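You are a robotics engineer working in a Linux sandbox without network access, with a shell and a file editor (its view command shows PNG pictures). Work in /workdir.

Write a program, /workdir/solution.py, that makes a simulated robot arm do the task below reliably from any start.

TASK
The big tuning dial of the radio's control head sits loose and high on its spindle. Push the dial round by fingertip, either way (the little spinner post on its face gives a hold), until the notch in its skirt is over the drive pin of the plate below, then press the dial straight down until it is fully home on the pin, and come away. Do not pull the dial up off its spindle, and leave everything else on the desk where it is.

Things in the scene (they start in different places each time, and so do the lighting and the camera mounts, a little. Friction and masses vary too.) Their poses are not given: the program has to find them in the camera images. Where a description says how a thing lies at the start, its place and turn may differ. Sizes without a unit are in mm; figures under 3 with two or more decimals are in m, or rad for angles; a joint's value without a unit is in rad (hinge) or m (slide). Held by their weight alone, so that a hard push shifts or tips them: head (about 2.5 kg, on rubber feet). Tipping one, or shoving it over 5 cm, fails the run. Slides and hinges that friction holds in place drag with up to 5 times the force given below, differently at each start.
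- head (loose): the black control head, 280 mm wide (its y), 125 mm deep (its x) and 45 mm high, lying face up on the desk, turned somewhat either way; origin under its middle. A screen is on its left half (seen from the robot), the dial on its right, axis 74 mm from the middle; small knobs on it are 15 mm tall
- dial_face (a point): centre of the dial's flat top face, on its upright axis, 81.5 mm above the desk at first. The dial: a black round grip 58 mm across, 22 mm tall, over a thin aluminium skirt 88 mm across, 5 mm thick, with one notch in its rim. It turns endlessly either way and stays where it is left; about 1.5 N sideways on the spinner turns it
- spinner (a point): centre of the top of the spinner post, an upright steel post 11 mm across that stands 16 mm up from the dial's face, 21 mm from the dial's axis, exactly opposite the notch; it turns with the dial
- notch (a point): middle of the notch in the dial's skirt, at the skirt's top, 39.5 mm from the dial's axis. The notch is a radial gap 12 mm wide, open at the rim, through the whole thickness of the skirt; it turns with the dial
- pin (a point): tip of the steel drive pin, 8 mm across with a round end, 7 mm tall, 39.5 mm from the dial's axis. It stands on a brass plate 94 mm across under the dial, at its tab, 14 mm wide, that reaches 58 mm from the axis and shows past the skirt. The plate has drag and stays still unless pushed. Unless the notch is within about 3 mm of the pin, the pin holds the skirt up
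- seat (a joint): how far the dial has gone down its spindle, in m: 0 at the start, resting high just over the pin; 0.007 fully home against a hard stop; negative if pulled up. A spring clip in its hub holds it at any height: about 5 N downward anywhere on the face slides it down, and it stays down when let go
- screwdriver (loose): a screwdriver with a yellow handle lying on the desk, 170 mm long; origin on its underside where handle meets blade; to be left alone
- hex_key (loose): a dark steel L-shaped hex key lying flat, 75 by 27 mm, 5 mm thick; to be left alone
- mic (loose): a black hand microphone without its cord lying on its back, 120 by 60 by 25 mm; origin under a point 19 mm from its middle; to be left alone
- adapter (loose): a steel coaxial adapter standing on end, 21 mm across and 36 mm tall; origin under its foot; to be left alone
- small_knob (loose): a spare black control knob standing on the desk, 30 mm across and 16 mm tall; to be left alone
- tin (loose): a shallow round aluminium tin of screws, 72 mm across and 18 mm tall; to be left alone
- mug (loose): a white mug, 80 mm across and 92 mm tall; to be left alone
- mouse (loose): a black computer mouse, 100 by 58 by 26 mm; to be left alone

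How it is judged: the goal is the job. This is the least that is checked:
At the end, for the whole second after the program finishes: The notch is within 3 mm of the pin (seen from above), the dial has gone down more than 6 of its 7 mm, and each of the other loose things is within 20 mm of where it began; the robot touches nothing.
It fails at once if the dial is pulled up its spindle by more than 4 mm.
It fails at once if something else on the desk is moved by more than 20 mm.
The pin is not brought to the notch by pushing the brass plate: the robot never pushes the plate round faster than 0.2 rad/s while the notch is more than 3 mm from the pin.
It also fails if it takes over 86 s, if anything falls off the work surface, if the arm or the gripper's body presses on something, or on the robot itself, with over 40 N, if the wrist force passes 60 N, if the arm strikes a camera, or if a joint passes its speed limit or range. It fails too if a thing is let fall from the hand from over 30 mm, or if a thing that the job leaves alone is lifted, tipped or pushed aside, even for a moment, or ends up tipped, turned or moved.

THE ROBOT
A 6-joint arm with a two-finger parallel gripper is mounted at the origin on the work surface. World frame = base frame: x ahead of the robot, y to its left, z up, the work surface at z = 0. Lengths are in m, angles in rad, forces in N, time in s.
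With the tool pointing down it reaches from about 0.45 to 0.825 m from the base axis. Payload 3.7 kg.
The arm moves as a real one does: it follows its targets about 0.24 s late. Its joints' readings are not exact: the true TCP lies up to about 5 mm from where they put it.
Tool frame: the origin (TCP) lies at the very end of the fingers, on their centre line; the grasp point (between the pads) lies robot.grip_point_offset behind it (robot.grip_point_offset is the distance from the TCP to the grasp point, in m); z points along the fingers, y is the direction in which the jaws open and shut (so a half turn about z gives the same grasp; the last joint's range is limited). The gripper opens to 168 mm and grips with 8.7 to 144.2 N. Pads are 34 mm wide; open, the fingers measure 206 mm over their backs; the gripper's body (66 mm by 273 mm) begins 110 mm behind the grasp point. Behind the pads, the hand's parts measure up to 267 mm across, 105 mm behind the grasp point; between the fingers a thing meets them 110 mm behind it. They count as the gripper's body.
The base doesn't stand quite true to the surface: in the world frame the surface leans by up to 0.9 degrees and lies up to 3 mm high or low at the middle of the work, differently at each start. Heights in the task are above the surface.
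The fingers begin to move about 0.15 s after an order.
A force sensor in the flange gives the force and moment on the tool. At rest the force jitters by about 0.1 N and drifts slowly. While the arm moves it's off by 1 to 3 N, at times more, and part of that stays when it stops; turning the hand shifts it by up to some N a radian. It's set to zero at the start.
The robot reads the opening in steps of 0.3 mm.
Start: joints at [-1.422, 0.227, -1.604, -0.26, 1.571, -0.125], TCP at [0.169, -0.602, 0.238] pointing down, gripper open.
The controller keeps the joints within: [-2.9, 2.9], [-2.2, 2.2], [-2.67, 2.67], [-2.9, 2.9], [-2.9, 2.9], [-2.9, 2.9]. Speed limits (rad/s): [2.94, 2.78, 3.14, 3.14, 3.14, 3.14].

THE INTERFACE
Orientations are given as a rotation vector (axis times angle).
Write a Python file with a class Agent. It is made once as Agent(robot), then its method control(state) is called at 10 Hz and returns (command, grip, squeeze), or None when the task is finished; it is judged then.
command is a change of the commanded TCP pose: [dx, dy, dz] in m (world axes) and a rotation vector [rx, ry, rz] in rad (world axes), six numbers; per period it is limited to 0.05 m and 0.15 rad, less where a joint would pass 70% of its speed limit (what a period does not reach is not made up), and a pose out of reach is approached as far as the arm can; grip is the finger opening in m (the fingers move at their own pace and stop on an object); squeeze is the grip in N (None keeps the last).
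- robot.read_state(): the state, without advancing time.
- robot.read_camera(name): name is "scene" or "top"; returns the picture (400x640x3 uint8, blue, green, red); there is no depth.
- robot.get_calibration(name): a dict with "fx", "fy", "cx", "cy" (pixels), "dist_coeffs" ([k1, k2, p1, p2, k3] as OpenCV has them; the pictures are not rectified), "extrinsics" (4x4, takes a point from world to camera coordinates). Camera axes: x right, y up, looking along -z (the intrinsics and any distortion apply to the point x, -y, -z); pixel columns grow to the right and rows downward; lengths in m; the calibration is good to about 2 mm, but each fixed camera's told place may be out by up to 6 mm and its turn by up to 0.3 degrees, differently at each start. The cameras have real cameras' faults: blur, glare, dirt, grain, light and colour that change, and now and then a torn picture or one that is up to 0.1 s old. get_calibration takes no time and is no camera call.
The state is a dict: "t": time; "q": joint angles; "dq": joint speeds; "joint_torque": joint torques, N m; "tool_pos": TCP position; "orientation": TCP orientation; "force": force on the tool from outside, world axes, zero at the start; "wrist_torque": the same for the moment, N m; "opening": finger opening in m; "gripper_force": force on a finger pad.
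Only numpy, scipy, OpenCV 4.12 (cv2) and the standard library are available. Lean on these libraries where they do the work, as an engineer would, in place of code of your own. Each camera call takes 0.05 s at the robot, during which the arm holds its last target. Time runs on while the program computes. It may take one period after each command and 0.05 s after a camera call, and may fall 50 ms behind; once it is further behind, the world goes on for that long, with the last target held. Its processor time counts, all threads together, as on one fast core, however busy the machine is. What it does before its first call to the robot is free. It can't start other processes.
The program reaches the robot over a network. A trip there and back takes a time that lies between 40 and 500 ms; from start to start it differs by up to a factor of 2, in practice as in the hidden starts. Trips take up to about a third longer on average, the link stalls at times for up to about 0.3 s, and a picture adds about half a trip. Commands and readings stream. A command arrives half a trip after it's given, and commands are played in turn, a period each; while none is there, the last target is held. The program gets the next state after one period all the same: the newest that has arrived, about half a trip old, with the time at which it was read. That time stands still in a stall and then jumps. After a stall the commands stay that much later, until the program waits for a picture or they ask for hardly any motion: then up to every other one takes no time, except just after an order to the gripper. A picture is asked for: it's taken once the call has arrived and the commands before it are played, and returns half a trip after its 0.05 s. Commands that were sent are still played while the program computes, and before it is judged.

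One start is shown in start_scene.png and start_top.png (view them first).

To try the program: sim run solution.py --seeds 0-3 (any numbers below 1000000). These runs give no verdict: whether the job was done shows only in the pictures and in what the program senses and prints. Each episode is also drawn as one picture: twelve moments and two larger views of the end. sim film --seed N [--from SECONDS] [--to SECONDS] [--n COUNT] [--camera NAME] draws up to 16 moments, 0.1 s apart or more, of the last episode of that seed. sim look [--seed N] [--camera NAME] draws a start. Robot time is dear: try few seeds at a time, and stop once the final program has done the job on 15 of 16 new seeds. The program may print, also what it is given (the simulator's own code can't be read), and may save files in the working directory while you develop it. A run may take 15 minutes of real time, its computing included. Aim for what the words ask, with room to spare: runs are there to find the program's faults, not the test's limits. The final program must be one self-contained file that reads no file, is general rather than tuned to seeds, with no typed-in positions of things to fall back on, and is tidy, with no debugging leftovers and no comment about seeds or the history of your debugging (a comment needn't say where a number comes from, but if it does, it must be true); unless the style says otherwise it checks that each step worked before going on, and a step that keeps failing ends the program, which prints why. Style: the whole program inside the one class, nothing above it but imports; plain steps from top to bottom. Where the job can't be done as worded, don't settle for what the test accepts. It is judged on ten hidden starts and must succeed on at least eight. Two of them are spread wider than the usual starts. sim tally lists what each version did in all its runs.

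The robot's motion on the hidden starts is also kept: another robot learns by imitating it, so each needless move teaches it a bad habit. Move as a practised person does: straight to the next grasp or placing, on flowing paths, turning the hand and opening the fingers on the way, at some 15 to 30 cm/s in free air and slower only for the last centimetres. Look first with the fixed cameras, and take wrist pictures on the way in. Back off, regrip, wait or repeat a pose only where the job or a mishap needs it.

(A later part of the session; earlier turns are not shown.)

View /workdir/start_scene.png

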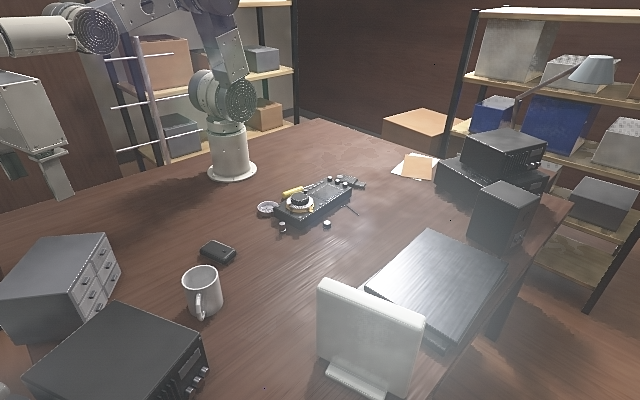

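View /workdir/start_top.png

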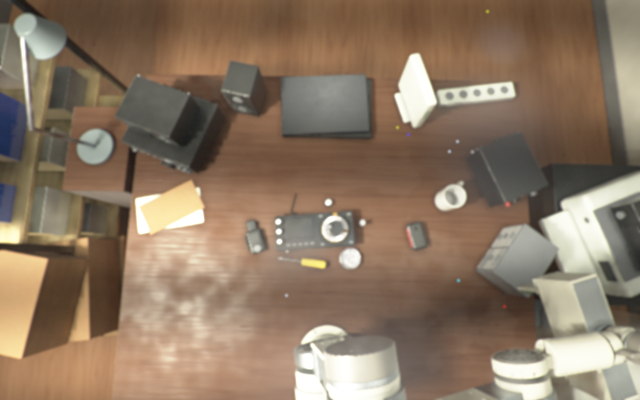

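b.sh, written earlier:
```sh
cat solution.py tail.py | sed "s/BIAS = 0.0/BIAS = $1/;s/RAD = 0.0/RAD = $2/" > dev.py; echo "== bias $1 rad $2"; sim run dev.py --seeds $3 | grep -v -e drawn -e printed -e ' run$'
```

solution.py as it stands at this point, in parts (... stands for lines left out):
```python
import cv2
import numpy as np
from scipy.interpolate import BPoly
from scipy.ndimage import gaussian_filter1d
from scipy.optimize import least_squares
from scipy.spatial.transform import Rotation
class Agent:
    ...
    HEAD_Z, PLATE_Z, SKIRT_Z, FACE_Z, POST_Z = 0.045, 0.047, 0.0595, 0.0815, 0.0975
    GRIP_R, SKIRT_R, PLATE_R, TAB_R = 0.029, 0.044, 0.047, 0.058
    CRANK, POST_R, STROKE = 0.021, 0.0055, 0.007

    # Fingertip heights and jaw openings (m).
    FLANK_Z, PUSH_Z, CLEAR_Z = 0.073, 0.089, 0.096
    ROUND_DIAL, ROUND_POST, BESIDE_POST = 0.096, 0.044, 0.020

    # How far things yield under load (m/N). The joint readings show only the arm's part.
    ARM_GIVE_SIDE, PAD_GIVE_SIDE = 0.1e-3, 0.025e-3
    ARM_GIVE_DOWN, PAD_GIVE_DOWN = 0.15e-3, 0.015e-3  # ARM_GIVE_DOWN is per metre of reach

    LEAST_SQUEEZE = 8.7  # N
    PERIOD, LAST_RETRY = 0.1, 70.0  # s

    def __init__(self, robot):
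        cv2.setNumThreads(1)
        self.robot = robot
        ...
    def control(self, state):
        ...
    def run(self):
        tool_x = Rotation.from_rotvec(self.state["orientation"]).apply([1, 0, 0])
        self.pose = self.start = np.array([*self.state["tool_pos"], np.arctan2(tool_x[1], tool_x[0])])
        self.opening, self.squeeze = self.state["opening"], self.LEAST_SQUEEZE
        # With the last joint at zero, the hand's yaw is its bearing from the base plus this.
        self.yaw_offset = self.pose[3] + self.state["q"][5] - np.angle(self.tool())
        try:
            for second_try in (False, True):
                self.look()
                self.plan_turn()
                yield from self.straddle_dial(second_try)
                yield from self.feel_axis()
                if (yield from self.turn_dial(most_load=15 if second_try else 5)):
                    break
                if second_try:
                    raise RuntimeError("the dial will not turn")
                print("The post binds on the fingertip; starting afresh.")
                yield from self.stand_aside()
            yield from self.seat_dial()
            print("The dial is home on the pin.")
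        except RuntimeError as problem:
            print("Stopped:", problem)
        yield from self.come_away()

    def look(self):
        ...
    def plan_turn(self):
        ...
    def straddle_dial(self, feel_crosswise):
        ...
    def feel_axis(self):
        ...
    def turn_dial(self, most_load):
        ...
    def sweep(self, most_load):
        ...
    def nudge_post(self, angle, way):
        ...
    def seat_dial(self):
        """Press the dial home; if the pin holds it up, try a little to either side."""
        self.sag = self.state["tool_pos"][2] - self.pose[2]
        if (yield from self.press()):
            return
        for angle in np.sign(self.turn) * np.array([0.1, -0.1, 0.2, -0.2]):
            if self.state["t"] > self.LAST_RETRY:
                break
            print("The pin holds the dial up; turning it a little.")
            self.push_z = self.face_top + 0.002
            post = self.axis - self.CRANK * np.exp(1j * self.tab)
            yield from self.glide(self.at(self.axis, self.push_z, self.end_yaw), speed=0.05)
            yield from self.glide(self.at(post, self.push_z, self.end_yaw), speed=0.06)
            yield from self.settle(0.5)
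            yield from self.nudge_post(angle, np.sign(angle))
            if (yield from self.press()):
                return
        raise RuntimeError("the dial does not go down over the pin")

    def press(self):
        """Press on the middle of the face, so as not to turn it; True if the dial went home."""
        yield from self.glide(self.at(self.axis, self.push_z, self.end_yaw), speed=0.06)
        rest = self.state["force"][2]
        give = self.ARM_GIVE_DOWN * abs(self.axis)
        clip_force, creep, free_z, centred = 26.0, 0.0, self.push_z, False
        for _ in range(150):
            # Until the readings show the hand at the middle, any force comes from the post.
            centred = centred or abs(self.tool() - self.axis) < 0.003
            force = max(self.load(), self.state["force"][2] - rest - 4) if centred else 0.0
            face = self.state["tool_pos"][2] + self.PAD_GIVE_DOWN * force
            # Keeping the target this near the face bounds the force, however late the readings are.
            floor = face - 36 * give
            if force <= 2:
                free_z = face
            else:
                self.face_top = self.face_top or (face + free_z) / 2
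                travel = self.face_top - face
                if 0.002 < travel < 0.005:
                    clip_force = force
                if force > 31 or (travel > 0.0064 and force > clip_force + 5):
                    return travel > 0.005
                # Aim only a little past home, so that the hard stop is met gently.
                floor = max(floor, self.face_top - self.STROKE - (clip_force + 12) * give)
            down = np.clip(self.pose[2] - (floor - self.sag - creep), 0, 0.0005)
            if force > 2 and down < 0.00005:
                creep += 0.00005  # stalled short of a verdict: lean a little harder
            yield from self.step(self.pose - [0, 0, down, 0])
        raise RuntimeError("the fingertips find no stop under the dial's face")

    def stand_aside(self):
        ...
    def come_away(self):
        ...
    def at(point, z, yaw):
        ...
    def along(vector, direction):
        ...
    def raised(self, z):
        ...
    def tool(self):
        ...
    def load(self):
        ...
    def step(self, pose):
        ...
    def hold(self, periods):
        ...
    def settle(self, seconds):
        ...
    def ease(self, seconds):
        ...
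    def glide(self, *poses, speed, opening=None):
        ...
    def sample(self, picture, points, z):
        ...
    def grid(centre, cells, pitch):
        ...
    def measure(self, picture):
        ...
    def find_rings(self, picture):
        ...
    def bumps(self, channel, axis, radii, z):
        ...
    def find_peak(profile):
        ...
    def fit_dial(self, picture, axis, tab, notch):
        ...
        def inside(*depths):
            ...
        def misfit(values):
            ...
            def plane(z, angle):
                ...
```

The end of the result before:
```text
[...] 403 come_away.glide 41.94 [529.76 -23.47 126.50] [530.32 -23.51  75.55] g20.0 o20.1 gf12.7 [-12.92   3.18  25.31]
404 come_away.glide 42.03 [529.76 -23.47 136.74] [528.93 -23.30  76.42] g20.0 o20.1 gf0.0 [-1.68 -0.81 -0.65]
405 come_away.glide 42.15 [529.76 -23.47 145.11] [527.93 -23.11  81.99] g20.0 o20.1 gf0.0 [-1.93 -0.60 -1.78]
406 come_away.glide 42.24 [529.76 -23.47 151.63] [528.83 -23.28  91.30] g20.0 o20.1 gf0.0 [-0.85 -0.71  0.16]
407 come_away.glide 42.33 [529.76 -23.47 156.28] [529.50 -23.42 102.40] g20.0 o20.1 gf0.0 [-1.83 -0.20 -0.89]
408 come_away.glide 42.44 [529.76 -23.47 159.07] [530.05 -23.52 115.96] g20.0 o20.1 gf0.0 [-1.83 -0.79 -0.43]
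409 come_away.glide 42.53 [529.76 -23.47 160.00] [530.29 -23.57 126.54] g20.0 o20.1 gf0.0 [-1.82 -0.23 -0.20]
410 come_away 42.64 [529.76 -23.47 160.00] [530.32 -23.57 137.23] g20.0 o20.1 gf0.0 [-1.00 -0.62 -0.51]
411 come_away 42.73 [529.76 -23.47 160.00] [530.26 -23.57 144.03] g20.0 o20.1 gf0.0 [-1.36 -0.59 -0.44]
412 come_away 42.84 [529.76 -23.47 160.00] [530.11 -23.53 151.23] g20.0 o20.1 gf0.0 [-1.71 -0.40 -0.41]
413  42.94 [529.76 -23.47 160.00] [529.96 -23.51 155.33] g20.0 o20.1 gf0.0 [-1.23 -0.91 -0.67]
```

```bash
cd /workdir; python3 - <<'E'
s=open('/workdir/solution.py').read()
def rep(a,b):
    global s
    assert s.count(a)==1,a
    s=s.replace(a,b)
rep("0.15e-3, 0.015e-3  # ARM_GIVE_DOWN is per metre of reach\n","0.1e-3, 0.015e-3  # ARM_GIVE_DOWN is per metre of reach\n    PIN_GIVE = 0.025e-3\n")
rep("face - 36 * give","face - 36 * (give + self.PIN_GIVE)")
rep("(clip_force + 12) * give","(clip_force + 10) * give")
rep("creep += 0.00005 ","creep += 0.00007 ")
rep("The joint readings show only the arm's part.","The joint readings show the arm's part, not the pads'.")
open('/workdir/solution.py','w').write(s)
E
sh b.sh 0 0 204-207
```

```text
== bias 0 rad 0
seed 204: ran (24.13 s, 0.19 s of it while the program computed)
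  peaks (forces smoothed over 0.04 s; joint_speed as a share of its limit): {'wrist_N': 14.7, 'joint_speed': 0.42}
    axis (0.5792+0.0885j) tab,notch,turn,y0,y1 [ -26.   118.5 -144.5  118.5  -26. ]
    felt offset 2.5j
    loads 1.6 1.6 1.3 1.2 1.6 2.0 2.2 2.2 2.0 2.0 1.8 1.8 1.7 1.6 1.5 q6 2.08 z 0.089
    post at 0.01 mm, load 1.5
    press True top 88.2 travel 7.3 F 3 6 6 6 6 6 6 6 6 6 6 6 6 6 6 6 6 6 6 7 7 8 8 10 11
    The dial is home on the pin.
     feel_@4.8 turn_@7.8 seat_@14.5 come_@21.2 @22.6 data/r_5792.pkl
seed 205: ran (23.41 s, 0.23 s of it while the program computed)
  peaks (forces smoothed over 0.04 s; joint_speed as a share of its limit): {'wrist_N': 17.51, 'joint_speed': 0.42}
    axis (0.4627-0.0019j) tab,notch,turn,y0,y1 [ -11.5   99.  -110.5   99.   -11.5]
    felt offset -4.3j
    loads 0.0 1.4 1.2 1.2 1.2 1.1 1.1 1.0 1.0 1.0 1.0 1.2 1.2 q6 1.95 z 0.089
    post at 0.00 mm, load 1.2
    press True top 85.1 travel 7.3 F 4 7 7 7 7 7 7 7 7 7 7 7 7 7 9 10 12
    The dial is home on the pin.
     feel_@4.8 turn_@7.9 seat_@13.9 come_@20.3 @21.7 data/r_4627.pkl
seed 206: ran (21.71 s, 0.26 s of it while the program computed)
  peaks (forces smoothed over 0.04 s; joint_speed as a share of its limit): {'wrist_N': 20.06, 'joint_speed': 0.4}
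    axis (0.6045+0.0056j) tab,notch,turn,y0,y1 [ 34.8 112.  -77.2 112.   34.8]
    felt offset (-0-4.8j)
    loads 1.4 1.3 1.1 1.1 1.1 1.0 1.0 1.0 1.2 1.3 q6 2.11 z 0.089
    post at -0.09 mm, load 1.4
    press True top 84.5 travel 7.3 F 3 10 10 10 10 10 10 10 10 10 10 10 11 12 13 14 15
    The dial is home on the pin.
     feel_@5.1 turn_@7.7 seat_@12.7 come_@18.7 @20.1 data/r_6044.pkl
seed 207: ran (23.2 s, 0.24 s of it while the program computed)
  peaks (forces smoothed over 0.04 s; joint_speed as a share of its limit): {'wrist_N': 22.12, 'joint_speed': 0.4}
    axis (0.4883-0.1066j) tab,notch,turn,y0,y1 [  33.2 -165.  -161.8   15.  -146.8]
    felt offset -4.3j
    loads 0.0 1.3 1.2 1.3 1.4 1.4 1.5 1.4 1.4 1.3 1.2 1.1 1.0 1.0 0.9 1.0 1.1 q6 2.19 z 0.089
    post at -0.10 mm, load 1.1
    press True top 88.0 travel 7.2 F 7 10 10 10 10 10 10 10 10 10 10 10 10 10 11 13 14
    The dial is home on the pin.
     feel_@4.5 turn_@7.3 seat_@14.7 come_@20.2 @21.6 data/r_4883.pkl
```

```bash
cd /workdir; python3 - <<'E'
s=open('/workdir/solution.py').read()
def rep(a,b):
    global s
    assert s.count(a)==1,a
    s=s.replace(a,b)
rep('''            print("The dial is home on the pin.")
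''','')
rep('''                    return travel > 0.005
''','''                    home = travel > 0.005
                    print(f"The dial is {1000 * travel:.1f} mm down:", "home." if home else "held up by the pin.")
                    return home
''')
rep('''            print("The pin holds the dial up; turning it a little.")
''','')
open('/workdir/solution.py','w').write(s)
import pickle,numpy as np
L,_,I=pickle.load(open('data/r_4883.pkl','rb'));C=np.array([l['cmd'] for l in L]);d=np.diff(C,axis=0)*10
print(' '.join('%.0f/%.1f'%(100*np.linalg.norm(x[:3]),abs(x[3])) for x in d))
E
cat solution.py; python3 -m pyflakes solution.py; awk 'length>110' solution.py
```

```text
8/0.1 13/0.3 18/0.4 23/0.5 25/0.5 25/0.5 25/0.5 25/0.5 25/0.5 25/0.5 25/0.5 25/0.5 25/0.5 25/0.5 25/0.5 25/0.5 25/0.5 25/0.5 25/0.5 25/0.5 25/0.5 25/0.5 25/0.5 25/0.5 25/0.4 22/0.2 20/0.1 17/0.0 14/0.0 11/0.0 8/0.0 5/0.0 2/0.0 0/0.0 0/0.0 0/0.0 0/0.0 0/0.0 0/0.0 0/0.0 0/0.0 0/0.0 0/0.0 0/0.0 0/0.0 0/0.0 0/0.0 0/0.0 0/0.0 0/0.0 0/0.0 0/0.0 0/0.0 0/0.0 0/0.0 0/0.0 0/0.0 0/0.0 0/0.0 0/0.0 0/0.0 1/0.0 2/0.0 4/0.1 5/0.3 4/0.9 3/1.2 2/1.2 2/1.3 1/1.3 1/1.3 1/1.3 1/1.3 1/1.3 1/1.3 1/1.3 1/1.3 1/1.3 1/1.3 1/1.3 1/1.3 1/1.3 1/1.3 1/1.2 1/1.1 1/0.9 1/0.8 1/0.6 1/0.5 1/0.3 1/0.1 0/0.0 1/0.0 1/0.0 1/0.0 1/0.1 1/0.4 2/0.6 2/0.8 2/1.1 3/1.2 3/1.2 3/1.2 3/1.2 3/1.2 3/1.2 3/1.2 3/1.2 3/1.2 3/1.2 3/1.2 3/1.2 3/1.2 3/1.2 3/1.2 3/1.2 3/1.2 2/1.1 2/1.0 2/0.8 2/0.7 1/0.6 1/0.5 1/0.3 0/0.2 0/0.1 0/0.0 0/0.0 0/0.0 0/0.0 0/0.0 0/0.0 0/0.0 0/0.0 0/0.0 1/0.0 2/0.0 3/0.0 4/0.0 4/0.0 3/0.0 2/0.0 2/0.0 1/0.0 0/0.0 1/0.0 1/0.0 1/0.0 1/0.0 1/0.0 0/0.0 0/0.0 0/0.0 0/0.0 0/0.0 0/0.0 0/0.0 0/0.0 0/0.0 0/0.0 0/0.0 0/0.0 0/0.0 0/0.0 0/0.0 0/0.0 0/0.0 0/0.0 0/0.0 0/0.0 0/0.0 0/0.0 0/0.0 0/0.0 0/0.0 0/0.0 0/0.0 0/0.0 0/0.0 0/0.0 0/0.0 0/0.0 0/0.0 0/0.0 0/0.0 0/0.0 0/0.0 0/0.0 0/0.0 0/0.0 2/0.0 6/0.0 9/0.0 13/0.0 14/0.0 12/0.0 9/0.0 7/0.0 5/0.0 3/0.0 1/0.0 0/0.0 0/0.0 0/0.0 0/0.0
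import cv2
import numpy as np
from scipy.interpolate import BPoly
from scipy.ndimage import gaussian_filter1d
from scipy.optimize import least_squares
from scipy.spatial.transform import Rotation


class Agent:
    """Turns the dial by pushing its spinner post with a fingertip, then presses it home.

    Points on the desk are complex numbers, x + iy. A pose is [x, y, z, yaw] with the
    fingers pointing down; the jaws open at right angles to the yaw direction.
    """

    # The control head and its dial (m).
    HEAD_Z, PLATE_Z, SKIRT_Z, FACE_Z, POST_Z = 0.045, 0.047, 0.0595, 0.0815, 0.0975
    GRIP_R, SKIRT_R, PLATE_R, TAB_R = 0.029, 0.044, 0.047, 0.058
    CRANK, POST_R, STROKE = 0.021, 0.0055, 0.007

    # Fingertip heights and jaw openings (m).
    FLANK_Z, PUSH_Z, CLEAR_Z = 0.073, 0.089, 0.096
    ROUND_DIAL, ROUND_POST, BESIDE_POST = 0.096, 0.044, 0.020

    # How far things yield under load (m/N). The joint readings show the arm's part, not the pads'.
    ARM_GIVE_SIDE, PAD_GIVE_SIDE = 0.1e-3, 0.025e-3
    ARM_GIVE_DOWN, PAD_GIVE_DOWN = 0.1e-3, 0.015e-3  # ARM_GIVE_DOWN is per metre of reach
    PIN_GIVE = 0.025e-3

    LEAST_SQUEEZE = 8.7  # N
    PERIOD, LAST_RETRY = 0.1, 70.0  # s

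    def __init__(self, robot):
        cv2.setNumThreads(1)
        self.robot = robot
        self.camera = robot.get_calibration("top")
        self.steps = self.run()
        self.face_top = None  # height at which the fingertips first met the dial's face

    def control(self, state):
        self.state = state
        return next(self.steps, None)

    # ------------------------------------------------------------------ the job

    def run(self):
        tool_x = Rotation.from_rotvec(self.state["orientation"]).apply([1, 0, 0])
        self.pose = self.start = np.array([*self.state["tool_pos"], np.arctan2(tool_x[1], tool_x[0])])
        self.opening, self.squeeze = self.state["opening"], self.LEAST_SQUEEZE
        # With the last joint at zero, the hand's yaw is its bearing from the base plus this.
        self.yaw_offset = self.pose[3] + self.state["q"][5] - np.angle(self.tool())
        try:
            for second_try in (False, True):
                self.look()
                self.plan_turn()
                yield from self.straddle_dial(second_try)
                yield from self.feel_axis()
                if (yield from self.turn_dial(most_load=15 if second_try else 5)):
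                    break
                if second_try:
                    raise RuntimeError("the dial will not turn")
                print("The post binds on the fingertip; starting afresh.")
                yield from self.stand_aside()
            yield from self.seat_dial()
        except RuntimeError as problem:
            print("Stopped:", problem)
        yield from self.come_away()

    def look(self):
        """Find the dial's axis and the directions of tab and notch; two pictures must agree."""
        seen = []
        for _ in range(8):
            new = self.measure(self.robot.read_camera("top"))
            if new is None:
                continue
            for old in seen:
                if np.all(abs(new - old) < [0.002, 0.04, 0.2]):
                    self.axis, tab, notch = (new + old) / 2
                    self.tab, self.notch = np.angle(tab), np.angle(notch)
                    return
            seen.append(new)
        raise RuntimeError("the top camera gives no steady view of the dial, its tab and its notch")

    def plan_turn(self):
        """Choose the way round and the hand's yaws so that the last joint stays in range."""
        middle = np.angle(self.axis) + self.yaw_offset
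        low, high = middle - 2.77, middle + 2.77
        short = np.angle(np.exp(1j * (self.tab - self.notch)))
        options = []
        for turn in (short, short - np.copysign(2 * np.pi, short)):
            for end in self.tab + np.pi * np.array([-1, 0, 1]):
                start = np.clip(end - turn, low, high)
                skew = abs(end - turn - start)
                if low < end < high and skew < 0.5:
                    options.append((abs(turn) + 3 * skew + 0.1 * abs(end - middle), turn, start, end))
        _, self.turn, self.start_yaw, self.end_yaw = min(options)
        self.cross_yaw = self.end_yaw - np.copysign(np.pi / 2, self.end_yaw - middle)

    def straddle_dial(self, feel_crosswise):
        """Swing over the desk and come down with a finger on either side of the dial's grip."""
        yaw = self.cross_yaw if feel_crosswise else self.end_yaw
        height = self.pose[2]
        between = np.sqrt(self.tool() * self.axis)  # halfway round the base, at the mean reach
        self.opening, self.squeeze = self.ROUND_DIAL, self.LEAST_SQUEEZE
        yield from self.glide(self.at(between, height, (self.pose[3] + yaw) / 2),
                              self.at(self.axis, height, yaw),
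                              self.at(self.axis, 0.18, yaw),
                              self.at(self.axis, 0.13, yaw),
                              self.at(self.axis, self.FLANK_Z, yaw), speed=0.28)
        if feel_crosswise:
            yield from self.feel_axis()
            self.opening = self.ROUND_DIAL
            yield from self.glide(self.at(self.axis, self.FLANK_Z, self.end_yaw), speed=0.05)

    def feel_axis(self):
        """Close the jaws until a pad meets the grip: that places the axis along the jaws' line.

        Camera and arm together can be out by a centimetre, while the post must end within
        about a millimetre of the line through tab and axis.
        """
        yield from self.hold(1)
        free = self.state
        while self.load() < 1:
            if self.state["opening"] < 2 * self.GRIP_R - 0.004:
                raise RuntimeError("the dial is not between the fingers")
            free = self.state if self.load() == 0 else free
            self.opening = max(self.opening - (0.003 if self.opening > 0.079 else 0.001), 0.05)
            yield from self.hold(1)

        # Let go at once. Orders under way still close the jaws a little: use the last touch.
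        touch = self.state
        self.opening = touch["opening"] + 0.008
        for _ in range(20):
            yield from self.hold(1)
            if self.state["opening"] > touch["opening"] + 0.001:
                break
            if self.state["opening"] <= touch["opening"]:
                touch = self.state
        across = 1j * np.exp(1j * self.pose[3])
        force = touch["force"] - free["force"]
        push = self.along(complex(*force[:2]), across)
        if force[2] > abs(push) + 10:
            raise RuntimeError("a finger came down on the dial instead of beside it")
        gap = max(touch["opening"] / 2 - self.GRIP_R, 0)
        hand = self.along(complex(*touch["tool_pos"][:2]) - self.axis, across)
        self.axis += (hand + np.sign(push) * gap + self.PAD_GIVE_SIDE * push) * across
        # The arm rests a little off its target: from here on, count poses from where it rested.
        self.pose[:2] = free["tool_pos"][:2]

    def turn_dial(self, most_load):
        """Rise to the post and push it round until it stands opposite the tab; False if it binds."""
        post = self.axis - self.CRANK * np.exp(1j * self.notch)
        for lower in (0.0, 0.007):
            self.push_z = self.PUSH_Z - lower
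            yield from self.glide(self.at(self.axis, self.CLEAR_Z, self.end_yaw),
                                  self.at(self.axis, self.CLEAR_Z + 0.004, self.end_yaw),
                                  self.at(post, self.CLEAR_Z + 0.004, self.start_yaw),
                                  self.at(post, self.push_z, self.start_yaw),
                                  speed=0.08, opening=self.ROUND_POST)
            drag = yield from self.sweep(most_load)
            if drag > most_load:
                return False
            if drag > 0.3:
                yield from self.nudge_post(0.0, np.sign(self.turn))
                return True
            print("The fingertip passed over the post.")
        raise RuntimeError("the fingertip does not meet the spinner post")

    def sweep(self, most_load):
        """Push the post round with the trailing fingertip; returns the force that took.

        The pad is kept square to the post's path, or the post would wedge on it and drag the
        head along. The jaws narrow at the start, but never pinch the post.
        """
        self.squeeze = 30.0
        way = np.sign(self.turn)
        first_skew = self.start_yaw - (self.end_yaw - self.turn)
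        rest = self.state["force"][2]
        drag, lifted = 0.0, False
        for count, done in enumerate([0, 0, 0, *self.ease(abs(self.turn) / 1.2)], start=1):
            if self.state["opening"] < self.ROUND_POST - 0.012:
                drag += 0.3 * (self.load() - drag)
            elif not lifted and self.load() > 0 and self.state["force"][2] > rest + 2:
                self.push_z += 0.004  # the fingertips are rubbing on the face
                lifted = True
            if drag > most_load:
                return drag
            narrowed = min(count / 6, 1)
            self.opening = self.ROUND_POST + narrowed * (self.BESIDE_POST - self.ROUND_POST)
            to_go = (1 - done) * self.turn
            skew = first_skew * max(1 - done * abs(self.turn) / (2 * abs(first_skew) + 0.01), 0) ** 2
            ahead = narrowed * (self.BESIDE_POST / 2 - self.POST_R + self.ARM_GIVE_SIDE * drag)
            outward = -np.exp(1j * (self.tab - to_go))
            centre = self.axis + outward * (self.CRANK + 1j * way * ahead * np.exp(1j * skew))
            yield from self.step(self.at(centre, self.push_z, self.end_yaw - to_go + skew))
        yield from self.settle(0.5)
        return max(drag, self.load())

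    def nudge_post(self, angle, way):
        """Push the post the last bit, turning `way`, until the notch is `angle` past the tab."""
        forward = -1j * way * np.exp(1j * self.tab)
        for _ in range(5):
            pad = self.along(self.tool() - self.axis, forward) - self.state["opening"] / 2
            post = pad + self.POST_R - self.PAD_GIVE_SIDE * self.load()
            short = way * self.CRANK * np.sin(angle) - post
            if short < 0.0005:
                return
            if self.load() > 20:
                break
            yield from self.glide(self.pose + self.at(short * forward, 0, 0), speed=0.0035)
            yield from self.settle(0.6)
        raise RuntimeError("the dial does not turn")

    def seat_dial(self):
        """Press the dial home; if the pin holds it up, try a little to either side."""
        self.sag = self.state["tool_pos"][2] - self.pose[2]
        if (yield from self.press()):
            return
        for angle in np.sign(self.turn) * np.array([0.1, -0.1, 0.2, -0.2]):
            if self.state["t"] > self.LAST_RETRY:
                break
            self.push_z = self.face_top + 0.002
            post = self.axis - self.CRANK * np.exp(1j * self.tab)
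            yield from self.glide(self.at(self.axis, self.push_z, self.end_yaw), speed=0.05)
            yield from self.glide(self.at(post, self.push_z, self.end_yaw), speed=0.06)
            yield from self.settle(0.5)
            yield from self.nudge_post(angle, np.sign(angle))
            if (yield from self.press()):
                return
        raise RuntimeError("the dial does not go down over the pin")

    def press(self):
        """Press on the middle of the face, so as not to turn it; True if the dial went home."""
        yield from self.glide(self.at(self.axis, self.push_z, self.end_yaw), speed=0.06)
        rest = self.state["force"][2]
        give = self.ARM_GIVE_DOWN * abs(self.axis)
        clip_force, creep, free_z, centred = 26.0, 0.0, self.push_z, False
        for _ in range(150):
            # Until the readings show the hand at the middle, any force comes from the post.
            centred = centred or abs(self.tool() - self.axis) < 0.003
            force = max(self.load(), self.state["force"][2] - rest - 4) if centred else 0.0
            face = self.state["tool_pos"][2] + self.PAD_GIVE_DOWN * force
            # Keeping the target this near the face bounds the force, however late the readings are.
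            floor = face - 36 * (give + self.PIN_GIVE)
            if force <= 2:
                free_z = face
            else:
                self.face_top = self.face_top or (face + free_z) / 2
                travel = self.face_top - face
                if 0.002 < travel < 0.005:
                    clip_force = force
                if force > 31 or (travel > 0.0064 and force > clip_force + 5):
                    home = travel > 0.005
                    print(f"The dial is {1000 * travel:.1f} mm down:", "home." if home else "held up by the pin.")
                    return home
                # Aim only a little past home, so that the hard stop is met gently.
                floor = max(floor, self.face_top - self.STROKE - (clip_force + 10) * give)
            down = np.clip(self.pose[2] - (floor - self.sag - creep), 0, 0.0005)
            if force > 2 and down < 0.00005:
                creep += 0.00007  # stalled short of a verdict: lean a little harder
            yield from self.step(self.pose - [0, 0, down, 0])
        raise RuntimeError("the fingertips find no stop under the dial's face")

    def stand_aside(self):
        """Let go of the post and return to the start, out of the top camera's way."""
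        self.opening = self.ROUND_DIAL
        yield from self.hold(4)
        yield from self.glide(self.raised(0.15), self.raised(self.start[2]), self.raised(self.start[2]),
                              self.start, speed=0.28)
        yield from self.settle(0.3)

    def come_away(self):
        """Lift the fingers straight up, clear of the post."""
        if self.pose[2] < 0.15:
            yield from self.glide(self.raised(0.16), speed=0.18)
            yield from self.hold(3)

    # ------------------------------------------------------------------ moving

    @staticmethod
    def at(point, z, yaw):
        return np.array([point.real, point.imag, z, yaw])

    @staticmethod
    def along(vector, direction):
        """Component of a vector along a unit direction."""
        return (vector / direction).real

    def raised(self, z):
        return np.array([*self.pose[:2], z, self.pose[3]])

    def tool(self):
        return complex(*self.state["tool_pos"][:2])

    def load(self):
        """Force on the fingers; the robot reports the mean of the two pads."""
        return 2 * self.state["gripper_force"]

    def step(self, pose):
        change, self.pose = pose - self.pose, pose
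        yield [*change[:3], 0.0, 0.0, change[3]], float(self.opening), self.squeeze

    def hold(self, periods):
        for _ in range(periods):
            yield from self.step(self.pose)

    def settle(self, seconds):
        """Hold until readings at least `seconds` newer show the arm at rest."""
        start = self.state["t"]
        while self.state["t"] < start + 3:
            yield from self.hold(1)
            if self.state["t"] > start + seconds and abs(self.state["dq"]).max() < 0.006:
                return

    def ease(self, seconds):
        """Progress per period, 0 to 1, of a move worth `seconds` at full speed; soft at both ends."""
        duration = seconds + 0.7 if seconds > 0.7 else np.sqrt(2.8 * seconds)
        count = max(3, round(duration / self.PERIOD))
        time = (np.arange(count) + 0.5) * self.PERIOD
        rate = np.minimum(np.minimum(time / 0.5, time[::-1] / 0.9), 1)
        return np.cumsum(rate) / rate.sum()

    def glide(self, *poses, speed, opening=None):
        """Follow the Bezier curve that `poses` shape, at up to `speed` and 1.3 rad/s."""
        curve = BPoly(np.array([self.pose, *poses])[:, None], [0, 1])(np.linspace(0, 1, 200))
        cost = np.linalg.norm(np.diff(curve, axis=0) / [speed, speed, speed, 1.3], axis=1)
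        time = np.concatenate([[0], np.cumsum(cost)])
        first = self.opening
        for done in self.ease(time[-1]):
            if opening is not None:
                self.opening = np.interp(done, [0.5, 0.9], [first, opening])
            yield from self.step(np.array([np.interp(done * time[-1], time, row) for row in curve.T]))

    # ------------------------------------------------------------------ seeing

    def sample(self, picture, points, z):
        """The picture's colours at a 2-D array of desk points, all at height z."""
        cam = self.camera
        world = np.stack([points.real, points.imag, np.full(points.shape, z), np.ones(points.shape)], -1)
        local = world @ np.asarray(cam["extrinsics"])[:3].T * [1, -1, -1]
        matrix = np.array([[cam["fx"], 0, cam["cx"]], [0, cam["fy"], cam["cy"]], [0, 0, 1]], float)
        pixels = cv2.projectPoints(local.reshape(-1, 3), np.zeros(3), np.zeros(3), matrix,
                                   np.asarray(cam["dist_coeffs"], float))[0]
        return cv2.remap(picture, pixels.reshape(*points.shape, 2).astype(np.float32), None, cv2.INTER_CUBIC)

    @staticmethod
    def grid(centre, cells, pitch):
        line = np.arange(-cells, cells + 1) * pitch
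        return centre + line[:, None] + 1j * line

    def measure(self, picture):
        """[axis, tab direction, notch direction] from one picture, or None if they do not show."""
        picture = picture.astype(np.float32) / 255
        light, logs = picture ** 2.2, np.log(picture + 0.05)
        yellow, grey = np.float32([-1, 0.5, 0.5]), np.float32([1, 1, 1]) / 3
        dials = []
        for likeness, axis in self.find_rings(picture):
            brass = self.bumps(light @ yellow, axis, [0.049, 0.052, 0.055], self.PLATE_Z)
            # The notch shows as shaded brass in the skirt, with the bright post opposite.
            gap = self.bumps(logs @ (yellow - grey / 4), axis, [0.036, 0.039, 0.042], self.SKIRT_Z)
            post = self.bumps(logs @ grey, axis, [-0.019, -0.021], self.POST_Z)
            tab, tab_clarity = self.find_peak(brass)
            notch, notch_clarity = self.find_peak(gap + post / 4)
            if min(tab_clarity, notch_clarity) > 0.25:
                dials.append((likeness + tab_clarity + notch_clarity, axis, tab, notch))
        if not dials:
            return None
        _, axis, tab, notch = max(dials, key=lambda dial: dial[0])
        axis, tab = self.fit_dial(light, axis, tab, notch)
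        return np.array([axis, np.exp(1j * tab), np.exp(1j * notch)])

    def find_rings(self, picture):
        """Likeness and centre of each bright ring of the skirt's size ahead of the robot."""
        desk = self.grid(0.6, 150, 0.003)
        grey = self.sample(picture.mean(2), desk, self.SKIRT_Z)
        radius = abs(self.grid(0, 20, 0.003))
        ring = cv2.GaussianBlur(np.float32((radius > self.GRIP_R) & (radius < self.SKIRT_R)), (0, 0), 1)
        match = cv2.matchTemplate(grey, ring, cv2.TM_CCOEFF_NORMED)
        peaks = (match > 0.5) & (match == cv2.dilate(match, np.ones((21, 21), np.uint8)))
        return zip(match[peaks], desk[20:-20, 20:-20][peaks])

    def bumps(self, channel, axis, radii, z):
        """Narrow peaks of a picture channel round the axis, a value per degree."""
        circle = axis + np.outer(radii, np.exp(1j * np.radians(np.arange(360))))
        profile = self.sample(channel, circle, z).mean(0)
        return gaussian_filter1d(profile, 4, mode="wrap") - gaussian_filter1d(profile, 14, mode="wrap")

    @staticmethod
    def find_peak(profile):
        """Angle of the profile's peak, and the share by which it tops its best rival."""
        best = profile.argmax()
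        rival = np.roll(profile, -best)[25:-25].max()
        return np.radians(best), 1 - rival / max(profile[best], 1e-9)

    def fit_dial(self, picture, axis, tab, notch):
        """Refine axis and tab by fitting a blurred drawing of the parts, their colours left free."""
        pitch = 0.0016
        patch = self.grid(axis, 44, pitch)
        used = (abs(patch - axis) < 0.066)[::2, ::2]
        grey_and_hues = np.array([[0.12, 0.12, 0.12], [0.71, 0, -0.71], [0.41, -0.82, 0.41]])
        seen = self.sample(picture, patch, self.SKIRT_Z)[::2, ::2][used] @ grey_and_hues.T
        eye = np.linalg.inv(self.camera["extrinsics"])[:3, 3]
        nadir = complex(*eye[:2])

        def inside(*depths):
            return np.clip(0.5 + np.min(depths, axis=0) / pitch, 0, 1)

        def misfit(values):
            x, y, tab_angle, head_angle, blur = values

            def plane(z, angle):
                points = nadir + (patch - nadir) * (eye[2] - z) / (eye[2] - self.SKIRT_Z)
                return (points - complex(x, y)) * np.exp(-1j * angle)

            head, plate = plane(self.HEAD_Z, head_angle), plane(self.PLATE_Z, tab_angle)
            skirt, face, post = (plane(z, notch) for z in (self.SKIRT_Z, self.FACE_Z, self.POST_Z))
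            bearing = np.angle(skirt)
            sheen = [wave(k * bearing) for k in (1, 2) for wave in (np.cos, np.sin)]
            parts = [  # from the top down: outline, and the shadings it may have
                (inside(self.POST_R - abs(post + self.CRANK)), []),
                (inside(0.025 - abs(face)), []),
                (inside(self.GRIP_R - np.minimum(abs(face), abs(skirt))), sheen),
                (inside(0.006 - abs(skirt.imag), skirt.real - 0.033, self.SKIRT_R - abs(skirt)), []),
                (inside(self.SKIRT_R - abs(skirt)), sheen),
                (inside(0.007 - abs(plate.imag), self.TAB_R - plate.real, plate.real - self.SKIRT_R), []),
                (inside(self.PLATE_R - abs(plate)), []),
                (inside(0.0625 - abs(head.real), head.imag + 0.066), [20 * head.real, 20 * head.imag]),
            ]
            bare, layers = np.ones(patch.shape), []
            for outline, shadings in parts:
                shown = outline * bare
                bare = bare - shown
                layers += [shown] + [shown * shading for shading in shadings]
            drawing = cv2.GaussianBlur(np.float32(np.dstack(layers + [bare])), (19, 19), blur)
            basis = drawing[::2, ::2][used].astype(float)
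            colours = np.linalg.solve(basis.T @ basis + 1e-3 * np.eye(basis.shape[1]), basis.T @ seen)
            return (seen - basis @ colours).ravel()

        guesses = [np.array([axis.real, axis.imag, tab, head, 2.4]) for head in np.linspace(-1, 1, 9)]
        guess = min(guesses, key=lambda values: np.linalg.norm(misfit(values)))
        unit = np.array([0.001, 0.001, 0.03, 0.1, 0.3])
        fit = least_squares(lambda steps: misfit(guess + (steps - 10) * unit), np.full(5, 10.0),
                            diff_step=0.005, ftol=1e-4, xtol=1e-3, max_nfev=10)
        x, y, tab = (guess + (fit.x - 10) * unit)[:3]
        return complex(x, y), tab
                    print(f"The dial is {1000 * travel:.1f} mm down:", "home." if home else "held up by the pin.")
```

```bash
cd /workdir; python3 - <<'E'
s=open('/workdir/solution.py').read()
def rep(a,b):
    global s
    assert s.count(a)==1,a
    s=s.replace(a,b)
rep('0.073, 0.089, 0.096','0.073, 0.090, 0.096')
rep('''                    print(f"The dial is {1000 * travel:.1f} mm down:", "home." if home else "held up by the pin.")
''','''                    print(f"The dial is {1000 * travel:.1f} mm down:", "home." if home else "on the pin's tip.")
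'''.replace("on the pin's tip.","held up."))
rep('''                touch = self.state
        across''','''                touch = self.state
        else:
            raise RuntimeError("the jaws do not let go of the dial")
        across''')
rep('''        between = np.sqrt(self.tool() * self.axis)  # halfway round the base, at the mean reach''','''        between = np.sqrt(self.tool() * self.axis)  # halfway round the base''')
open('/workdir/solution.py','w').write(s)
E
sim run solution.py --seeds 1000-1007 | grep -v -e printed
```

```text
seed 1000: ran (26.73 s, 0.25 s of it while the program computed)
  peaks (forces smoothed over 0.04 s; joint_speed as a share of its limit): {'wrist_N': 19.89, 'joint_speed': 0.41}
    The dial is 7.6 mm down: home.
seed 1001: ran (22.23 s, 0.18 s of it while the program computed)
  peaks (forces smoothed over 0.04 s; joint_speed as a share of its limit): {'wrist_N': 22.85, 'joint_speed': 0.41}
    The dial is 7.1 mm down: home.
seed 1002: ran (23.32 s, 0.26 s of it while the program computed)
  peaks (forces smoothed over 0.04 s; joint_speed as a share of its limit): {'wrist_N': 21.33, 'joint_speed': 0.41}
    The dial is 7.2 mm down: home.
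seed 1003: ran (22.62 s, 0.27 s of it while the program computed)
  peaks (forces smoothed over 0.04 s; joint_speed as a share of its limit): {'wrist_N': 24.18, 'joint_speed': 0.42}
    The dial is 7.2 mm down: home.
seed 1004: ran (24.83 s, 0.23 s of it while the program computed)
  peaks (forces smoothed over 0.04 s; joint_speed as a share of its limit): {'wrist_N': 20.47, 'joint_speed': 0.41}
    The dial is 7.3 mm down: home.
seed 1005: ran (22.87 s, 0.2 s of it while the program computed)
  peaks (forces smoothed over 0.04 s; joint_speed as a share of its limit): {'wrist_N': 20.55, 'joint_speed': 0.4}
    The dial is 7.3 mm down: home.
seed 1006: ran (26.46 s, 0.16 s of it while the program computed)
  peaks (forces smoothed over 0.04 s; joint_speed as a share of its limit): {'wrist_N': 22.37, 'joint_speed': 0.41}
    The dial is 7.5 mm down: home.
seed 1007: ran (23.66 s, 0.12 s of it while the program computed)
  peaks (forces smoothed over 0.04 s; joint_speed as a share of its limit): {'wrist_N': 22.38, 'joint_speed': 0.42}
    The dial is 7.3 mm down: home.
seed 1000 drawn, picture: /workdir/pics/film_75_1000.png
seed 1001 drawn, picture: /workdir/pics/film_75_1001.png
seed 1002 drawn, picture: /workdir/pics/film_75_1002.png
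seed 1003 drawn, picture: /workdir/pics/film_75_1003.png
seed 1004 drawn, picture: /workdir/pics/film_75_1004.png
seed 1005 drawn, picture: /workdir/pics/film_75_1005.png
seed 1006 drawn, picture: /workdir/pics/film_75_1006.png
seed 1007 drawn, picture: /workdir/pics/film_75_1007.png
8 run
```

```bash
cd /workdir; sim run solution.py --seeds 1008-1015 | grep -v -e printed -e drawn; sim tally; python3 - <<'E'
import cv2,glob,numpy as np
T=[]
for s in range(1000,1016):
    im=cv2.imread(glob.glob(f'pics/film_*_{s}.png')[0]);T.append(cv2.resize(im[830:990,800:1000],None,fx=2.4,fy=2.4,interpolation=cv2.INTER_CUBIC))
cv2.imwrite('v.png',np.vstack([np.hstack(T[i*4:i*4+4]) for i in range(4)]))
E
```

View /workdir/v.png

```text
seed 1008: ran (25.34 s, 0.21 s of it while the program computed)
  peaks (forces smoothed over 0.04 s; joint_speed as a share of its limit): {'wrist_N': 19.47, 'joint_speed': 0.41}
    The dial is 7.4 mm down: home.
seed 1009: ran (25.17 s, 0.24 s of it while the program computed)
  peaks (forces smoothed over 0.04 s; joint_speed as a share of its limit): {'wrist_N': 21.24, 'joint_speed': 0.41}
    The dial is 7.3 mm down: home.
seed 1010: ran (24.57 s, 0.22 s of it while the program computed)
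  peaks (forces smoothed over 0.04 s; joint_speed as a share of its limit): {'wrist_N': 17.67, 'joint_speed': 0.41}
    The dial is 7.4 mm down: home.
seed 1011: ran (25.24 s, 0.17 s of it while the program computed)
  peaks (forces smoothed over 0.04 s; joint_speed as a share of its limit): {'wrist_N': 22.44, 'joint_speed': 0.42}
    The dial is 7.3 mm down: home.
seed 1012: ran (44.37 s, 0.35 s of it while the program computed)
  peaks (forces smoothed over 0.04 s; joint_speed as a share of its limit): {'wrist_N': 25.93, 'joint_speed': 0.41}
    The post binds on the fingertip; starting afresh.
    The dial is 6.6 mm down: home.
seed 1013: ran (23.92 s, 0.15 s of it while the program computed)
  peaks (forces smoothed over 0.04 s; joint_speed as a share of its limit): {'wrist_N': 21.64, 'joint_speed': 0.41}
    The dial is 7.3 mm down: home.
seed 1014: ran (23.47 s, 0.23 s of it while the program computed)
  peaks (forces smoothed over 0.04 s; joint_speed as a share of its limit): {'wrist_N': 20.42, 'joint_speed': 0.41}
    The dial is 7.3 mm down: home.
seed 1015: ran (26.15 s, 0.17 s of it while the program computed)
  peaks (forces smoothed over 0.04 s; joint_speed as a share of its limit): {'wrist_N': 18.21, 'joint_speed': 0.41}
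    The dial is 7.4 mm down: home.
8 run
versions 1-10: 41 runs
version 11, dev.py: 3 runs, on seeds 34,59-60; peak wrist force 36 N, highest fall 0 mm, largest shift of a thing to be left alone 0 mm
version 12, dev.py: 7 runs, on seeds 5-6,8-9,11,18,60; peak wrist force 38 N, highest fall 0 mm, largest shift of a thing to be left alone 0 mm
version 13, dev.py: 2 runs, on seeds 6,9; peak wrist force 18 N, highest fall 0 mm, largest shift of a thing to be left alone 0 mm
version 14, dev.py: 1 runs, on seeds 34; peak wrist force 43 N, highest fall 0 mm, largest shift of a thing to be left alone 0 mm
version 15, dev.py: 1 runs, on seeds 8; peak wrist force 34 N, highest fall 0 mm, largest shift of a thing to be left alone 0 mm
version 16, dev.py: 4 runs, on seeds 200-203; peak wrist force 40 N, highest fall 0 mm, largest shift of a thing to be left alone 0 mm
version 17, dev.py: 1 runs, on seeds 202; peak wrist force 16 N, highest fall 0 mm, largest shift of a thing to be left alone 3 mm
version 18, dev.py: 1 runs, on seeds 202; peak wrist force 35 N, highest fall 0 mm, largest shift of a thing to be left alone 0 mm
version 19, dev.py: 1 runs, on seeds 202; peak wrist force 44 N, highest fall 0 mm, largest shift of a thing to be left alone 0 mm
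version 20, dev.py: 1 runs, on seeds 202; peak wrist force 35 N, highest fall 0 mm, largest shift of a thing to be left alone 0 mm
version 21, dev.py: 4 runs, on seeds 204-207; peak wrist force 22 N, highest fall 0 mm, largest shift of a thing to be left alone 0 mm
version 22, solution.py as it stands: 16 runs, on seeds 1000-1015; peak wrist force 26 N, highest fall 0 mm, largest shift of a thing to be left alone 0 mm
```

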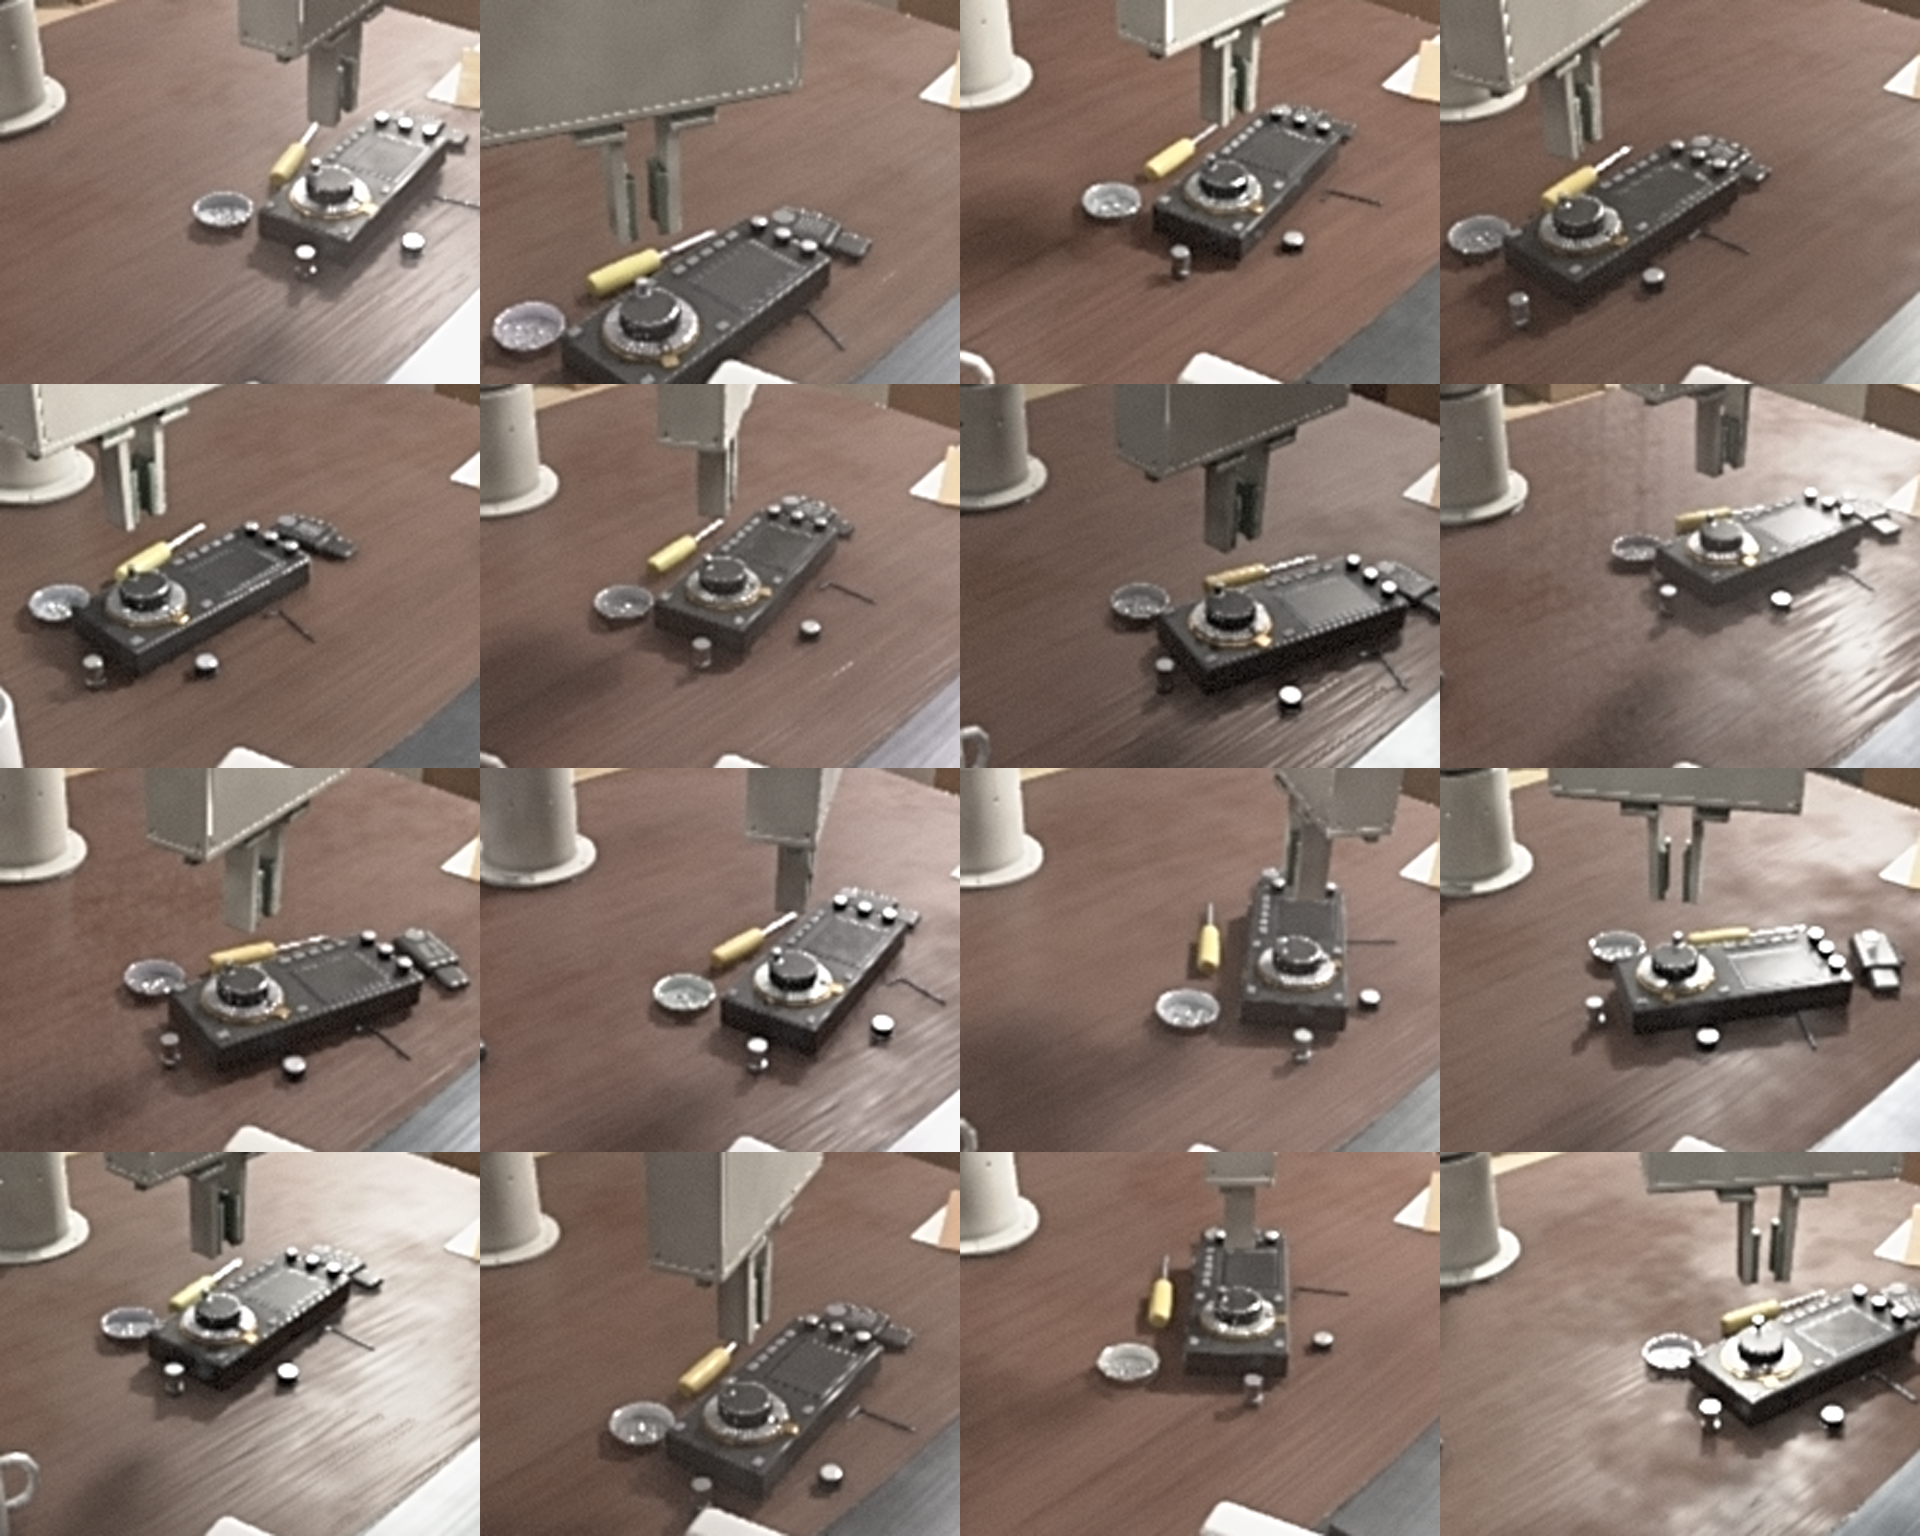

